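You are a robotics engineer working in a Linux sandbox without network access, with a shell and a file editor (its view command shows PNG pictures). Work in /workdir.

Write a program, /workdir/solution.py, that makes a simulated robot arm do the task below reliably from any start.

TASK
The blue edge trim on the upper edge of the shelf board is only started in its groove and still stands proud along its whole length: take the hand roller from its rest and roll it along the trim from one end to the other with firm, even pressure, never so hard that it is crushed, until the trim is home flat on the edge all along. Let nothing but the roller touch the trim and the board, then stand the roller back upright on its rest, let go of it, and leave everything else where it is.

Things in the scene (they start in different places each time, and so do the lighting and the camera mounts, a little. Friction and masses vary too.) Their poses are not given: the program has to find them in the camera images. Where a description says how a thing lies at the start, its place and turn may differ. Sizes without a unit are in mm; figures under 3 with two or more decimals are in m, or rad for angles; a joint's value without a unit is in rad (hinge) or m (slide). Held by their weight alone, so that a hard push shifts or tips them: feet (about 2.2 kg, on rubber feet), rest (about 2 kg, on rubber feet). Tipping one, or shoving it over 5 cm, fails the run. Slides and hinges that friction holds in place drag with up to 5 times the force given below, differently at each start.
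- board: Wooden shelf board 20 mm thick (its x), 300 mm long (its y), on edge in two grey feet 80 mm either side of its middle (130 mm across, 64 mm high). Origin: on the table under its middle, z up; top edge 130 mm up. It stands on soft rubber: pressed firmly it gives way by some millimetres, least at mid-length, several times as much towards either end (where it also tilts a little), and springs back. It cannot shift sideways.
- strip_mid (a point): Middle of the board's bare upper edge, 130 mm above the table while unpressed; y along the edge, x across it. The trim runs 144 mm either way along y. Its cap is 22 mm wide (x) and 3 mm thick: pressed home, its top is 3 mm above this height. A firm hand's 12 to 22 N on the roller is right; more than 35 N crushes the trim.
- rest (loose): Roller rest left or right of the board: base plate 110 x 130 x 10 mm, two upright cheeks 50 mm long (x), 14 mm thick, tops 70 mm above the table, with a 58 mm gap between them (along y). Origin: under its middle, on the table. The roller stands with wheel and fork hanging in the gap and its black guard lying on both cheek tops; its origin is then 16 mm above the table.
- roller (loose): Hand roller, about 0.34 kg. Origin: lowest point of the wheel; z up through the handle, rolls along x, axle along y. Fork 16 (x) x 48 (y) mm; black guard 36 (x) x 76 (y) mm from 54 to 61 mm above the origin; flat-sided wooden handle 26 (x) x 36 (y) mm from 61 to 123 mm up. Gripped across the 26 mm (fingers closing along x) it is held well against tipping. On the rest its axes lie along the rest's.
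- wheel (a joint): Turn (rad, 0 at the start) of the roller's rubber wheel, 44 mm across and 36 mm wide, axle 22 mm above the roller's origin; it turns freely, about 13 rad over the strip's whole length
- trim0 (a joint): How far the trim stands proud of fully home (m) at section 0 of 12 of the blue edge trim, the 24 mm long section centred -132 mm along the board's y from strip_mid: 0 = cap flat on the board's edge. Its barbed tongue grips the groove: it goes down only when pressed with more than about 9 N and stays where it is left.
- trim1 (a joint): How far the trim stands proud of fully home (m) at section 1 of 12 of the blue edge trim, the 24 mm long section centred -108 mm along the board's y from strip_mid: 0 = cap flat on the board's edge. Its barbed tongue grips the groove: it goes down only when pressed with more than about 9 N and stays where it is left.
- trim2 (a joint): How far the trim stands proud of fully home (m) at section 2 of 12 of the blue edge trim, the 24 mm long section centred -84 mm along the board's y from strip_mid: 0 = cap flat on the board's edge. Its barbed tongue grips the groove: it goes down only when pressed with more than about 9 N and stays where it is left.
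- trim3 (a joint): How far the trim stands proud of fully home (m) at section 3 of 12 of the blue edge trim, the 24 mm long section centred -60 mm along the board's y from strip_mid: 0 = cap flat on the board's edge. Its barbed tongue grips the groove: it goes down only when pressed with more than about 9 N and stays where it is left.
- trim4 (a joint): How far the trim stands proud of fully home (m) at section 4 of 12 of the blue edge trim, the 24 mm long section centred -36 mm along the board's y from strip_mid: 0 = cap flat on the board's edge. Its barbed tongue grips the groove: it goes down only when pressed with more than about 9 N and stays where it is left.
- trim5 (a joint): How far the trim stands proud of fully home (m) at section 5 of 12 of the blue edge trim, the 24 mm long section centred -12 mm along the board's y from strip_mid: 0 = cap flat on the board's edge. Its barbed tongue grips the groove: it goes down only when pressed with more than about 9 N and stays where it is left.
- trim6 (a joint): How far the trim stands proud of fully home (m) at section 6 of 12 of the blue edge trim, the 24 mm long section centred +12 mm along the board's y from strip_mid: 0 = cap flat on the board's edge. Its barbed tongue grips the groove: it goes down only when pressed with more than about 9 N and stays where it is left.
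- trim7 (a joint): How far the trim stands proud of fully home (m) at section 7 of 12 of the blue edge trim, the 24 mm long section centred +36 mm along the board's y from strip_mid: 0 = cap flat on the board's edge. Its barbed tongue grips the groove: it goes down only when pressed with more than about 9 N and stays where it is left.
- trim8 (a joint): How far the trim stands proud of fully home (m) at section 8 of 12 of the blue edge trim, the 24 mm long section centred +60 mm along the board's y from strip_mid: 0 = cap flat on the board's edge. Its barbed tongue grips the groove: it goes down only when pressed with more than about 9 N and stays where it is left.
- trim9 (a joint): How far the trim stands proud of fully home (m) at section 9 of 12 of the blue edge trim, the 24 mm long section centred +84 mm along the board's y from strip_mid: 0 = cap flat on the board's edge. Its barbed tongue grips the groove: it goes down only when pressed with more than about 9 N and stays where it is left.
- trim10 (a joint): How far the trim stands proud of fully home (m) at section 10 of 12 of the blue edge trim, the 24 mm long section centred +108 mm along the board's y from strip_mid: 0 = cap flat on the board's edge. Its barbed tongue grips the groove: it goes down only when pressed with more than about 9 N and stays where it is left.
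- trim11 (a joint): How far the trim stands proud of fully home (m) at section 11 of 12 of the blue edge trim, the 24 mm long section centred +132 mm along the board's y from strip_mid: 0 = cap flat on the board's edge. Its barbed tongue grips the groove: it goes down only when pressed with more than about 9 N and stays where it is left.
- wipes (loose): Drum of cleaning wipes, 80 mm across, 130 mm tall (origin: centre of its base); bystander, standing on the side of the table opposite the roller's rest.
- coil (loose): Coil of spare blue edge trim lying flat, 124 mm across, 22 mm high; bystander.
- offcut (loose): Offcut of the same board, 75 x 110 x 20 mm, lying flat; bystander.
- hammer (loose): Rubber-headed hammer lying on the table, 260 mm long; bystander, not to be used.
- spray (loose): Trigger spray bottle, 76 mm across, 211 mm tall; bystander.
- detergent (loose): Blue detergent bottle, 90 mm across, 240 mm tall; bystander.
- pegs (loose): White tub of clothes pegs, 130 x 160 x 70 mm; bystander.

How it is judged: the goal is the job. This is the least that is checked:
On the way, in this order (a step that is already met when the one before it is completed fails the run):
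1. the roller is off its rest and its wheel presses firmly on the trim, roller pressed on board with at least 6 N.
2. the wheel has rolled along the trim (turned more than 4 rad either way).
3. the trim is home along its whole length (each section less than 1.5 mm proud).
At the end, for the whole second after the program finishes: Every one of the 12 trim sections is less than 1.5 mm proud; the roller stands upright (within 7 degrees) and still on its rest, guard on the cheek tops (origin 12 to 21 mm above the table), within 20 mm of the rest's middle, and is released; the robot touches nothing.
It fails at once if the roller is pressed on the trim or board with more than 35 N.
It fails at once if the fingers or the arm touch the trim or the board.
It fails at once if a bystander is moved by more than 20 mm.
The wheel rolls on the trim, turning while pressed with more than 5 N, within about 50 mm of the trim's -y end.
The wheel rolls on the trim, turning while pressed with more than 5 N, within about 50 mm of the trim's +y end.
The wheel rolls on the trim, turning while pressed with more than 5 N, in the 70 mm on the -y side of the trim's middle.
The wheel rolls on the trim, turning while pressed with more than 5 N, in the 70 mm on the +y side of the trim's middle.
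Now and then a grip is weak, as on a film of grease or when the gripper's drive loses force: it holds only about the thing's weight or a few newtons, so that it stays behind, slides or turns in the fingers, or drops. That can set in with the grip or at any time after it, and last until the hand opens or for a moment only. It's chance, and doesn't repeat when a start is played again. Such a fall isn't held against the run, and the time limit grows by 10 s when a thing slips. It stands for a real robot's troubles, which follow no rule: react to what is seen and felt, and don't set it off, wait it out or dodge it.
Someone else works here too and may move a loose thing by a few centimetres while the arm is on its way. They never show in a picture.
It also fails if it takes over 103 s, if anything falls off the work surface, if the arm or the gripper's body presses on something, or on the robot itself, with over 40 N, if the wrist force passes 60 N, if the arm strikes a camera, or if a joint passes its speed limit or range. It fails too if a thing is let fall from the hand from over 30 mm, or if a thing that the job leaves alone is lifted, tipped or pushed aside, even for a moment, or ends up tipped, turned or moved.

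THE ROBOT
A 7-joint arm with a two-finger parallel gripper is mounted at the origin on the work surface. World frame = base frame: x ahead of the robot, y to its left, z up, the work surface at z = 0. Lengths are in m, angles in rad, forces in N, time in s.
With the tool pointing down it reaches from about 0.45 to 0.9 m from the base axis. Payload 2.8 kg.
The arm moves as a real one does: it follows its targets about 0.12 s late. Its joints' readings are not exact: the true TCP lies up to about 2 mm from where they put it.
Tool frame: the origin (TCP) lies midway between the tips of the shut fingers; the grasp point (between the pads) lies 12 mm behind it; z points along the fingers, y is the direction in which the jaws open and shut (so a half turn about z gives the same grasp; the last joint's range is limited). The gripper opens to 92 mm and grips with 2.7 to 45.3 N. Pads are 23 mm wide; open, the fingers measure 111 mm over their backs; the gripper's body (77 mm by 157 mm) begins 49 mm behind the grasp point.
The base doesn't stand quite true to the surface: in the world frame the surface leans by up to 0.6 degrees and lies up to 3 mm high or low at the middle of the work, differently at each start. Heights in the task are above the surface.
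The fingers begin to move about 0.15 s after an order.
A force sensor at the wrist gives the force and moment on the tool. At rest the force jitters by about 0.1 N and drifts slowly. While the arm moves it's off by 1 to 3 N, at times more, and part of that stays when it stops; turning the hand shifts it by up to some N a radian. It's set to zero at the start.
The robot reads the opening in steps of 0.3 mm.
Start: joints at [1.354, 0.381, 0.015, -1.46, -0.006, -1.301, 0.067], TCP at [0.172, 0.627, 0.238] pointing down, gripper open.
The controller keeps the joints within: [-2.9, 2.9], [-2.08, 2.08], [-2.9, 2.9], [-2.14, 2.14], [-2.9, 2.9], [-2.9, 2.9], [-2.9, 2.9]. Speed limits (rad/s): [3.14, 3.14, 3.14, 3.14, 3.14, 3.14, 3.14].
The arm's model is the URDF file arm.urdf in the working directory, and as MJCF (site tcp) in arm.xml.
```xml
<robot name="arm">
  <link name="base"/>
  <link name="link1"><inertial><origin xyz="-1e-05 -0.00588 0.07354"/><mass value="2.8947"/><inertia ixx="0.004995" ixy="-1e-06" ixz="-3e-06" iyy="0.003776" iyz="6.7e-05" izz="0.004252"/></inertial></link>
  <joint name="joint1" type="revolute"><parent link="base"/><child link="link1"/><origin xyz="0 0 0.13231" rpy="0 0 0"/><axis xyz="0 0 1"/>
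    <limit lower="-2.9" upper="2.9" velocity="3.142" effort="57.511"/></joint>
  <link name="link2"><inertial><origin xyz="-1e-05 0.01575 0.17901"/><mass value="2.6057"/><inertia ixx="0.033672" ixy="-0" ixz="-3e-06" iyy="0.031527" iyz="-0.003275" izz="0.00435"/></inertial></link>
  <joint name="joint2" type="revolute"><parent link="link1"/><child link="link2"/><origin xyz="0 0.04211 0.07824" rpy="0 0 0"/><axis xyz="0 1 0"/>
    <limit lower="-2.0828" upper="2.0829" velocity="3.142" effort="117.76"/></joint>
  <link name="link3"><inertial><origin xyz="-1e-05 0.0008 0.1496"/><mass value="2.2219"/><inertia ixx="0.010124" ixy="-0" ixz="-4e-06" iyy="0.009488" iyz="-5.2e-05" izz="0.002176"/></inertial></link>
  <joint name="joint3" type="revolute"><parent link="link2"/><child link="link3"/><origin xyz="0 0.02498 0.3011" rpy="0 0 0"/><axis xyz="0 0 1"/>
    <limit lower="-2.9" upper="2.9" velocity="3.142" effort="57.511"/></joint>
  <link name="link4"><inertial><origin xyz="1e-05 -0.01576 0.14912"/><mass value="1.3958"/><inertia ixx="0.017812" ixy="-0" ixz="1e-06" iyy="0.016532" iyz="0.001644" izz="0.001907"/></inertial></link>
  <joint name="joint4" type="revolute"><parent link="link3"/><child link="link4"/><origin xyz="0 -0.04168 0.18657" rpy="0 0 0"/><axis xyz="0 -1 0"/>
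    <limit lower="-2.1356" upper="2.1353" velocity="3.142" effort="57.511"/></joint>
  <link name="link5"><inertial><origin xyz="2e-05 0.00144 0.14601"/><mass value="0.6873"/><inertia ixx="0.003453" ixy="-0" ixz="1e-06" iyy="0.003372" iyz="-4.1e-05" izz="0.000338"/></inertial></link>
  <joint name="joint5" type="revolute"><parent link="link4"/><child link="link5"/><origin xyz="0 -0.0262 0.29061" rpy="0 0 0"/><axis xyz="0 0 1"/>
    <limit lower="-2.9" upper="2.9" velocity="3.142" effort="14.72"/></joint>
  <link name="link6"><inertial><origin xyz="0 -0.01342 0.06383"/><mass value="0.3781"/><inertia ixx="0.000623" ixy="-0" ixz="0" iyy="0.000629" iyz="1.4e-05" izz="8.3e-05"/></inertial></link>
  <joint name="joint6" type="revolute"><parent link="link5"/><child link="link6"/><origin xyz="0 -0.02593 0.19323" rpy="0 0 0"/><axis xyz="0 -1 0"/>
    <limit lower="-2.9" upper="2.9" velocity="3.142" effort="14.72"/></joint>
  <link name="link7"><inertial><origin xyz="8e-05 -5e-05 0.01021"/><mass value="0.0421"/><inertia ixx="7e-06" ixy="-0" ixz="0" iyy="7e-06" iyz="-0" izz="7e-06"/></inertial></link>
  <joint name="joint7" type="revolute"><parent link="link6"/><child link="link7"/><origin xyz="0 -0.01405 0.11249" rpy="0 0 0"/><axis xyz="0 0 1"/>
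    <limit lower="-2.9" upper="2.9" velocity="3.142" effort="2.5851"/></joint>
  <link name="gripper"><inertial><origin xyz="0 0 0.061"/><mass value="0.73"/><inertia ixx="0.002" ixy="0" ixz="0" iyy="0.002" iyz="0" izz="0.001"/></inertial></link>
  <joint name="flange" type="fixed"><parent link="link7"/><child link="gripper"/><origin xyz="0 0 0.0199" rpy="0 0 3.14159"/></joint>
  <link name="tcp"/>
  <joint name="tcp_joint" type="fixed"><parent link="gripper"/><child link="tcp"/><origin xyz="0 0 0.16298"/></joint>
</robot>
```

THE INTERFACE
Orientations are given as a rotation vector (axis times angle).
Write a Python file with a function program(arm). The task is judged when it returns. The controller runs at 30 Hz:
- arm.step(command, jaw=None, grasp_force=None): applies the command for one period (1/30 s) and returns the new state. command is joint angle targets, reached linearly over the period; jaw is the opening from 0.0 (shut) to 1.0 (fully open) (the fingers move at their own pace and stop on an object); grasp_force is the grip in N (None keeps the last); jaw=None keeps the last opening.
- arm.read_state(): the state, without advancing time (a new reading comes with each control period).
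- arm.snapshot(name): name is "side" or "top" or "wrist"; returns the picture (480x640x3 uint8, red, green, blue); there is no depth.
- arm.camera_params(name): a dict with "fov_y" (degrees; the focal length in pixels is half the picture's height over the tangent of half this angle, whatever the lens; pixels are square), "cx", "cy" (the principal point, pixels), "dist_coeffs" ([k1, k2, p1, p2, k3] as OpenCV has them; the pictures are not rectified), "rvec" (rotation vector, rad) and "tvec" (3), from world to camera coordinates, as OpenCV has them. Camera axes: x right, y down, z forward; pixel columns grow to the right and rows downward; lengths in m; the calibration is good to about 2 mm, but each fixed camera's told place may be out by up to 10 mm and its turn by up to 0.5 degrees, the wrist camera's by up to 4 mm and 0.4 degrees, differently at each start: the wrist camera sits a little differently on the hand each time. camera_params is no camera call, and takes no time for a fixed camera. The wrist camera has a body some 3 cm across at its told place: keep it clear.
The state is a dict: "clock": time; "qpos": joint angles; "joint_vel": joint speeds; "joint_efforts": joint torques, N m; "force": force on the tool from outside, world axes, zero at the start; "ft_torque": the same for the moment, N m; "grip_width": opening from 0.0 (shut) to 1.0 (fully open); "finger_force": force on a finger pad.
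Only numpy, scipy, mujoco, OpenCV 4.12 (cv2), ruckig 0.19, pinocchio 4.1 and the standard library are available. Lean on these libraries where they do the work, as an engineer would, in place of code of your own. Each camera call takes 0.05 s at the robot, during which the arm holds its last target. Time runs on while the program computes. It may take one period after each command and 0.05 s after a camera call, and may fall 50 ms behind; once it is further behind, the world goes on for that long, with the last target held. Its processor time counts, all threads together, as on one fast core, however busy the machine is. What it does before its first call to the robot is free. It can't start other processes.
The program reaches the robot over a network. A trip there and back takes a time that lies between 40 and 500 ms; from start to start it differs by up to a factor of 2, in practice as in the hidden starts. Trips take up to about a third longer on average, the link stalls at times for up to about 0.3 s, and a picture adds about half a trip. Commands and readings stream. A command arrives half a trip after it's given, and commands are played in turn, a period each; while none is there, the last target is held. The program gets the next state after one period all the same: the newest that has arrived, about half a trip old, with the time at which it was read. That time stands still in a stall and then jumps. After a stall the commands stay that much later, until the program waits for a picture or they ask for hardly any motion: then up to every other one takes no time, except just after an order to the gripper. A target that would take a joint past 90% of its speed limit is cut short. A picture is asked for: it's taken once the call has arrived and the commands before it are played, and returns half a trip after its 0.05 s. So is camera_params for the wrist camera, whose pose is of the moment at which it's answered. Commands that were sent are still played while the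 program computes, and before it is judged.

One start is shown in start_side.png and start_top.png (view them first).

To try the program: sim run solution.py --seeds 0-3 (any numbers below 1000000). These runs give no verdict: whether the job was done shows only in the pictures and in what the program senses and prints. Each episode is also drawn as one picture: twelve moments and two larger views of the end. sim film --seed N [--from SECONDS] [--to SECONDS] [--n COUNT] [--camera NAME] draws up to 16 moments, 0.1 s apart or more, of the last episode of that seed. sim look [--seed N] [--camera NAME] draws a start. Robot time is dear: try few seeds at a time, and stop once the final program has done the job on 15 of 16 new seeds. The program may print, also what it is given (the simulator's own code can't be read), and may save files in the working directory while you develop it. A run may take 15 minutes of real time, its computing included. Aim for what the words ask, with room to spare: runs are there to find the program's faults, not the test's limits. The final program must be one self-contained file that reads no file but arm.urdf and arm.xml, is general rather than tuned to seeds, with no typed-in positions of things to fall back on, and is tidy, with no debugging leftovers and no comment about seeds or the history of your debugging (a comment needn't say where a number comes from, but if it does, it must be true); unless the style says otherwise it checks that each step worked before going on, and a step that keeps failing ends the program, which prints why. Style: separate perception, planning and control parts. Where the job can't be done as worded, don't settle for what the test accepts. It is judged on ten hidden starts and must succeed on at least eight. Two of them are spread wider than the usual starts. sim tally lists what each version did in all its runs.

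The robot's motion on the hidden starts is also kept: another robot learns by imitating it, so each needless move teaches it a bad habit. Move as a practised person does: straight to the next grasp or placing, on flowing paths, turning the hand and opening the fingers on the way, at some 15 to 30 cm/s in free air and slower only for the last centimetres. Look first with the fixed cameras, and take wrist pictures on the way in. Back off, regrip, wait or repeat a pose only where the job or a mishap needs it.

View /workdir/start_side.png

View /workdir/start_top.png

```bash
cd /workdir; ls -la; cat arm.xml; sim --help; sim run --help; sim look --help; sim film --help; nproc; python3 -c "import mujoco,cv2;print(mujoco.__version__)"
```

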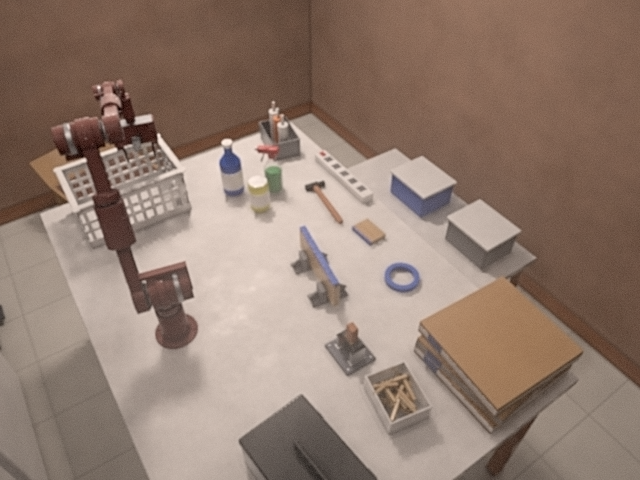

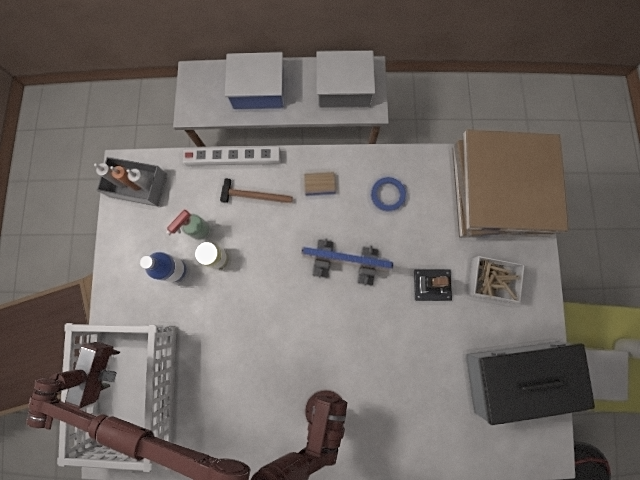

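```text
total 844
drwxr-xr-x  3 agent agent   4096 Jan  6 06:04 .
drwxr-xr-x 23 root  root    4096 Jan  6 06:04 ..
-rw-r--r--  1 agent agent   3458 Jan  1  1970 arm.urdf
-rw-r--r--  1 agent agent   2398 Jan  1  1970 arm.xml
drwxr-xr-x  2 agent agent   4096 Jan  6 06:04 pics
-rw-r--r--  1 agent agent 436902 Jan  1  1970 start_side.png
-rw-r--r--  1 agent agent 403334 Jan  1  1970 start_top.png
<mujoco model="arm">
  <compiler angle="radian" eulerseq="XYZ"/>
  <worldbody>
    <body name="link1" pos="0 0 0.13231" euler="0 0 0">
      <joint name="joint1" axis="0 0 1" range="-2.9 2.9" armature="0.302"/>
      <inertial pos="-1e-05 -0.00588 0.07354" mass="2.8947" fullinertia="0.004995 0.003776 0.004252 -1e-06 -3e-06 6.7e-05"/>
      <body name="link2" pos="0 0.04211 0.07824" euler="0 0 0">
        <joint name="joint2" axis="0 1 0" range="-2.0828 2.0829" armature="0.604"/>
        <inertial pos="-1e-05 0.01575 0.17901" mass="2.6057" fullinertia="0.033672 0.031527 0.00435 -0 -3e-06 -0.003275"/>
        <body name="link3" pos="0 0.02498 0.3011" euler="0 0 0">
          <joint name="joint3" axis="0 0 1" range="-2.9 2.9" armature="0.146"/>
          <inertial pos="-1e-05 0.0008 0.1496" mass="2.2219" fullinertia="0.010124 0.009488 0.002176 -0 -4e-06 -5.2e-05"/>
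          <body name="link4" pos="0 -0.04168 0.18657" euler="0 0 0">
            <joint name="joint4" axis="0 -1 0" range="-2.1356 2.1353" armature="0.16"/>
            <inertial pos="1e-05 -0.01576 0.14912" mass="1.3958" fullinertia="0.017812 0.016532 0.001907 -0 1e-06 0.001644"/>
            <body name="link5" pos="0 -0.0262 0.29061" euler="0 0 0">
              <joint name="joint5" axis="0 0 1" range="-2.9 2.9" armature="0.024"/>
              <inertial pos="2e-05 0.00144 0.14601" mass="0.6873" fullinertia="0.003453 0.003372 0.000338 -0 1e-06 -4.1e-05"/>
              <body name="link6" pos="0 -0.02593 0.19323" euler="0 0 0">
                <joint name="joint6" axis="0 -1 0" range="-2.9 2.9" armature="0.0235"/>
                <inertial pos="0 -0.01342 0.06383" mass="0.3781" fullinertia="0.000623 0.000629 8.3e-05 -0 0 1.4e-05"/>
                <body name="link7" pos="0 -0.01405 0.11249" euler="0 0 0">
                  <joint name="joint7" axis="0 0 1" range="-2.9 2.9" armature="0.00266"/>
                  <inertial pos="8e-05 -5e-05 0.01021" mass="0.0421" fullinertia="7e-06 7e-06 7e-06 -0 0 -0"/>
                  <body name="gripper" pos="0 0 0.0199" euler="0 0 3.14159">
                    <inertial pos="0 0 0.061" mass="0.73" diaginertia="0.002 0.002 0.001"/>
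                    <site name="tcp" pos="0 0 0.16298"/>
                  </body>
                </body>
              </body>
            </body>
          </body>
        </body>
      </body>
    </body>
  </worldbody>
</mujoco>usage: sim [-h] {run,look,film,tally} ...

positional arguments:
  {run,look,film,tally}

options:
  -h, --help            show this help message and exit
usage: sim run [-h] [--seeds SEEDS] [--film] program

positional arguments:
  program

options:
  -h, --help     show this help message and exit
  --seeds SEEDS
  --film
usage: sim look [-h] [--seed SEED] [--camera CAMERA]

options:
  -h, --help       show this help message and exit
  --seed SEED
  --camera CAMERA
usage: sim film [-h] [--seed SEED] [--from START] [--to STOP] [--n N]
                [--camera CAMERA]

options:
  -h, --help       show this help message and exit
  --seed SEED
  --from START
  --to STOP
  --n N
  --camera CAMERA
4
3.10.0
```

```bash
cd /workdir; for s in 0 1 2 3 4 5; do sim look --seed $s --camera top; done; sim look --seed 0 --camera wrist; sim look --seed 1; ls -la pics; sim tally
```

```text
picture: /workdir/pics/look_1.png
picture: /workdir/pics/look_2.png
picture: /workdir/pics/look_3.png
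picture: /workdir/pics/look_4.png
picture: /workdir/pics/look_5.png
picture: /workdir/pics/look_6.png
picture: /workdir/pics/look_7.png
picture: /workdir/pics/look_8.png
total 3224
drwxr-xr-x 2 agent agent   4096 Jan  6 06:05 .
drwxr-xr-x 3 agent agent   4096 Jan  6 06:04 ..
-rw-r--r-- 1 agent agent 402809 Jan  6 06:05 look_1.png
-rw-r--r-- 1 agent agent 404682 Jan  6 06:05 look_2.png
-rw-r--r-- 1 agent agent 403261 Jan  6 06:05 look_3.png
-rw-r--r-- 1 agent agent 406022 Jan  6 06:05 look_4.png
-rw-r--r-- 1 agent agent 403780 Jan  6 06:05 look_5.png
-rw-r--r-- 1 agent agent 406097 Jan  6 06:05 look_6.png
-rw-r--r-- 1 agent agent 379369 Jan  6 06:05 look_7.png
-rw-r--r-- 1 agent agent 467527 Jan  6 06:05 look_8.png
no runs yet
```

```bash
cd /workdir; for s in 6 7 8 9 10 11; do sim look --seed $s --camera top; done; python3 -c "
import cv2,numpy as np
I=[cv2.imread(f'pics/look_{i}.png') for i in [1,2,3,4,5,6,9,10,11,12,13,14]]
I=[i[100:440,60:600] for i in I]
cv2.imwrite('m.png',np.vstack([np.hstack(I[k:k+3]) for k in (0,3,6,9)]))"
```

View /workdir/m.png

View /workdir/pics/look_7.png

```text
picture: /workdir/pics/look_9.png
picture: /workdir/pics/look_10.png
picture: /workdir/pics/look_11.png
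picture: /workdir/pics/look_12.png
picture: /workdir/pics/look_13.png
picture: /workdir/pics/look_14.png
```

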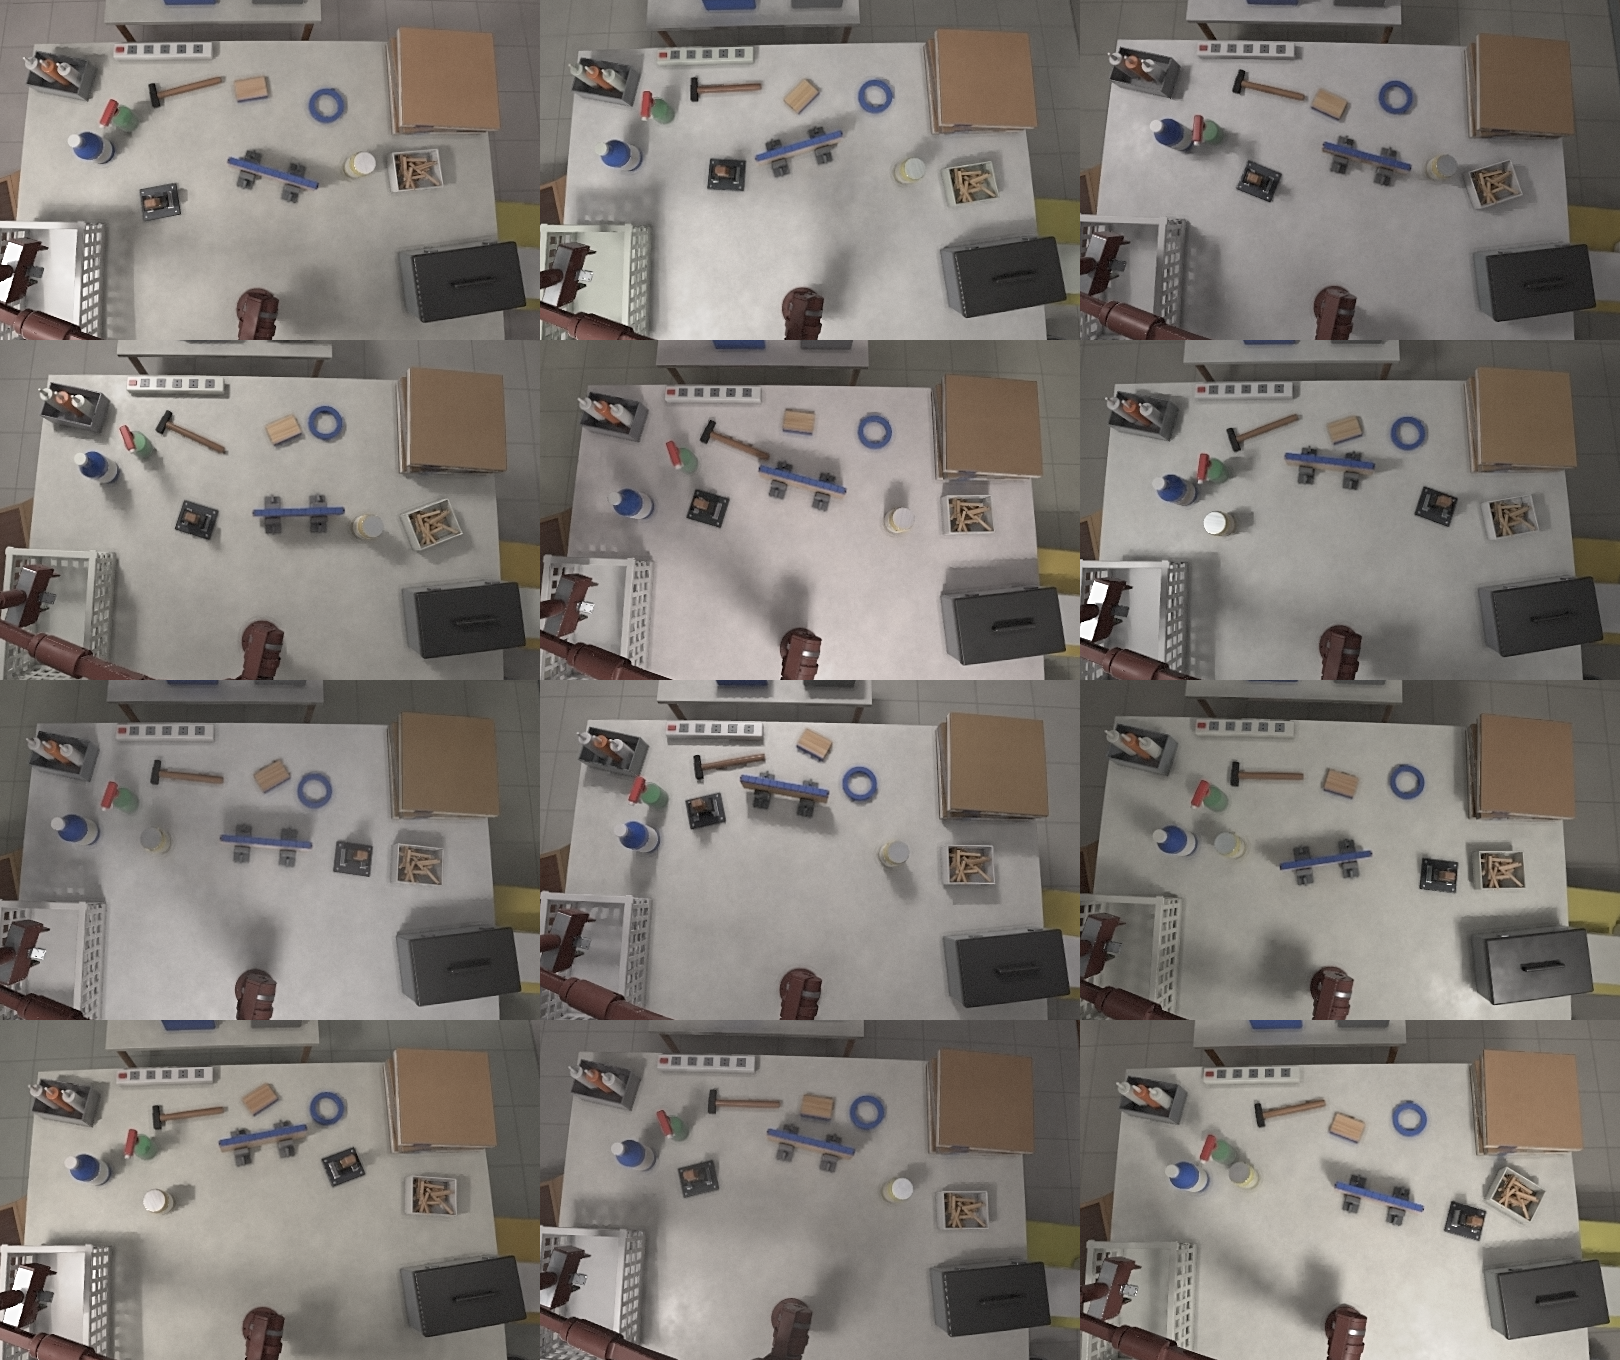

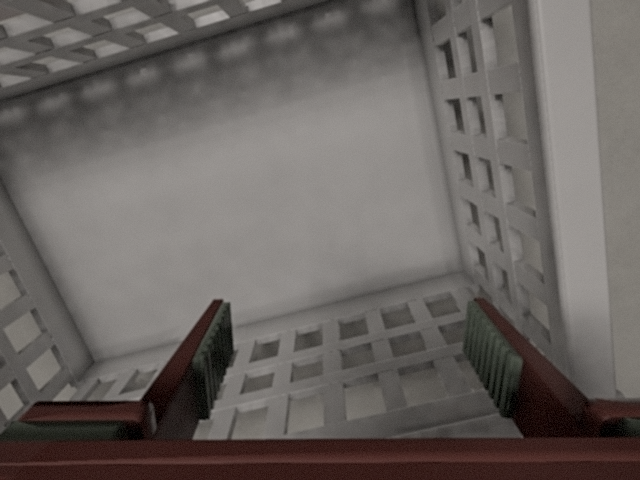

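```bash
cd /workdir; mkdir -p d; cat > probe0.py <<'E'
import numpy as np, pickle, time, os
def program(arm):
    s=arm.read_state(); print(s)
    D={'s':s}
    for n in ('top','side','wrist'):
        D[n]=arm.snapshot(n); print(n,arm.read_state()['clock'])
        D[n+'_p']=arm.camera_params(n); print(D[n+'_p'],arm.read_state()['clock'])
    k=len([f for f in os.listdir('d') if f.startswith('p0')])
    pickle.dump(D,open('d/p0_%d.pkl'%int(D['top'].sum()),'wb'))
    for i in range(10):
        print(arm.step(s['qpos'])['clock'],end=' ')
E
sim run probe0.py --seeds 0-1; ls d
```

```text
seed 0: ran (2.28 s)
  peaks (forces smoothed over 0.04 s; joint_speed as a share of its limit): {'wrist_N': 0.05, 'joint_speed': 0.0}
  printed:
    {'clock': 0.0, 'qpos': array([ 1.35329486,  0.38090752,  0.01767942, -1.45998732, -0.00306529,
           -1.29827587,  0.06826262]), 'joint_vel': array([-1.47015789e-03, -8.68799996e-04, -1.21792655e-03,  5.23153935e-04,
            6.88755531e-04,  2.28395238e-03, -2.01287462e-05]), 'joint_efforts': array([-5.02103501e-02, -2.51172574e+01, -1.08129330e+00,  1.20165137e+01,
           -5.56525304e-01, -2.04998509e-02,  3.76314043e-02]), 'force': array([0., 0., 0.]), 'ft_torque': array([-0.00145594, -0.00094176, -0.00218997]), 'finger_force': 0.0, 'grip_width': 1.0003057436121425}
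    top 0.125
    {'fov_y': 60.807675875002246, 'cx': 316.07945702173646, 'cy': 232.05703409399547, 'dist_coeffs': array([-0.08286022,  0.        ,  0.        ,  0.        ,  0.        ]), 'rvec': array([ 2.11031935, -2.13277095,  0.19506589]), 'tvec': array([0.00702411, 0.59598505, 1.34556143])} 0.125
    side 0.3
    {'fov_y': 49.43203826998497, 'cx': 325.9105976477366, 'cy': 236.70504324954769, 'dist_coeffs': array([-0.06375736,  0.        ,  0.        ,  0.        ,  0.        ]), 'rvec': array([ 2.25077081, -0.69510486,  0.29460929]), 'tvec': array([-0.47701003,  0.30100919,  1.66149496])} 0.3
    wrist 0.475
    {'fov_y': 61.74395906023235, 'cx': 323.1345284680323, 'cy': 236.79082967590813, 'dist_coeffs': array([0.00458882, 0.        , 0.        , 0.        , 0.        ]), 'rvec': array([-2.82041611,  0.38099584,  0.06301115]), 'tvec': array([0.01316651, 0.58441995, 0.57853702])} 0.5583
    0.5917 0.6167 0.6583 0.6917 0.725 0.7583 0.7833 0.8167 0.8583 0.8917 
seed 1: ran (2.37 s)
  peaks (forces smoothed over 0.04 s; joint_speed as a share of its limit): {'wrist_N': 0.12, 'joint_speed': 0.0}
  printed:
    {'clock': 0.0, 'qpos': array([ 1.3562178 ,  0.38090951,  0.01770586, -1.45998404, -0.00308562,
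           -1.29829324,  0.06826752]), 'joint_vel': array([ 3.14899627e-03, -2.01595849e-05,  1.54146970e-03,  1.92033528e-03,
           -8.46219630e-04,  6.64198250e-04,  5.70921988e-04]), 'joint_efforts': array([ -0.25492323, -24.90559617,  -1.02353195,  12.09196096,
            -0.52752253,  -0.15722936,   0.03705329]), 'force': array([0., 0., 0.]), 'ft_torque': array([ 0.00216108, -0.00494446,  0.00146287]), 'finger_force': 0.0, 'grip_width': 1.0003057436121425}
    top 0.15
    {'fov_y': 60.807675875002246, 'cx': 316.07945702173646, 'cy': 232.05703409399547, 'dist_coeffs': array([-0.08286022,  0.        ,  0.        ,  0.        ,  0.        ]), 'rvec': array([ 2.09958843, -2.14289592,  0.19236811]), 'tvec': array([0.03458065, 0.58692713, 1.36494881])} 0.15
    side 0.35
    {'fov_y': 49.43203826998497, 'cx': 325.9105976477366, 'cy': 236.70504324954769, 'dist_coeffs': array([-0.06375736,  0.        ,  0.        ,  0.        ,  0.        ]), 'rvec': array([ 2.2520923 , -0.74384797,  0.27292475]), 'tvec': array([-0.46422799,  0.32331397,  1.66600172])} 0.35
    wrist 0.5333
    {'fov_y': 61.74395906023235, 'cx': 323.1345284680323, 'cy': 236.79082967590813, 'dist_coeffs': array([0.00458882, 0.        , 0.        , 0.        , 0.        ]), 'rvec': array([-2.8209139 ,  0.37668492,  0.06237869]), 'tvec': array([0.01316854, 0.58440388, 0.57855132])} 0.625
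    0.6667 0.7 0.725 0.7583 0.7917 0.8333 0.8667 0.9 0.9333 0.9667 
seed 0 drawn, picture: /workdir/pics/film_2_0.png
seed 1 drawn, picture: /workdir/pics/film_2_1.png
2 run
p0_110235819.pkl
p0_112864083.pkl
```

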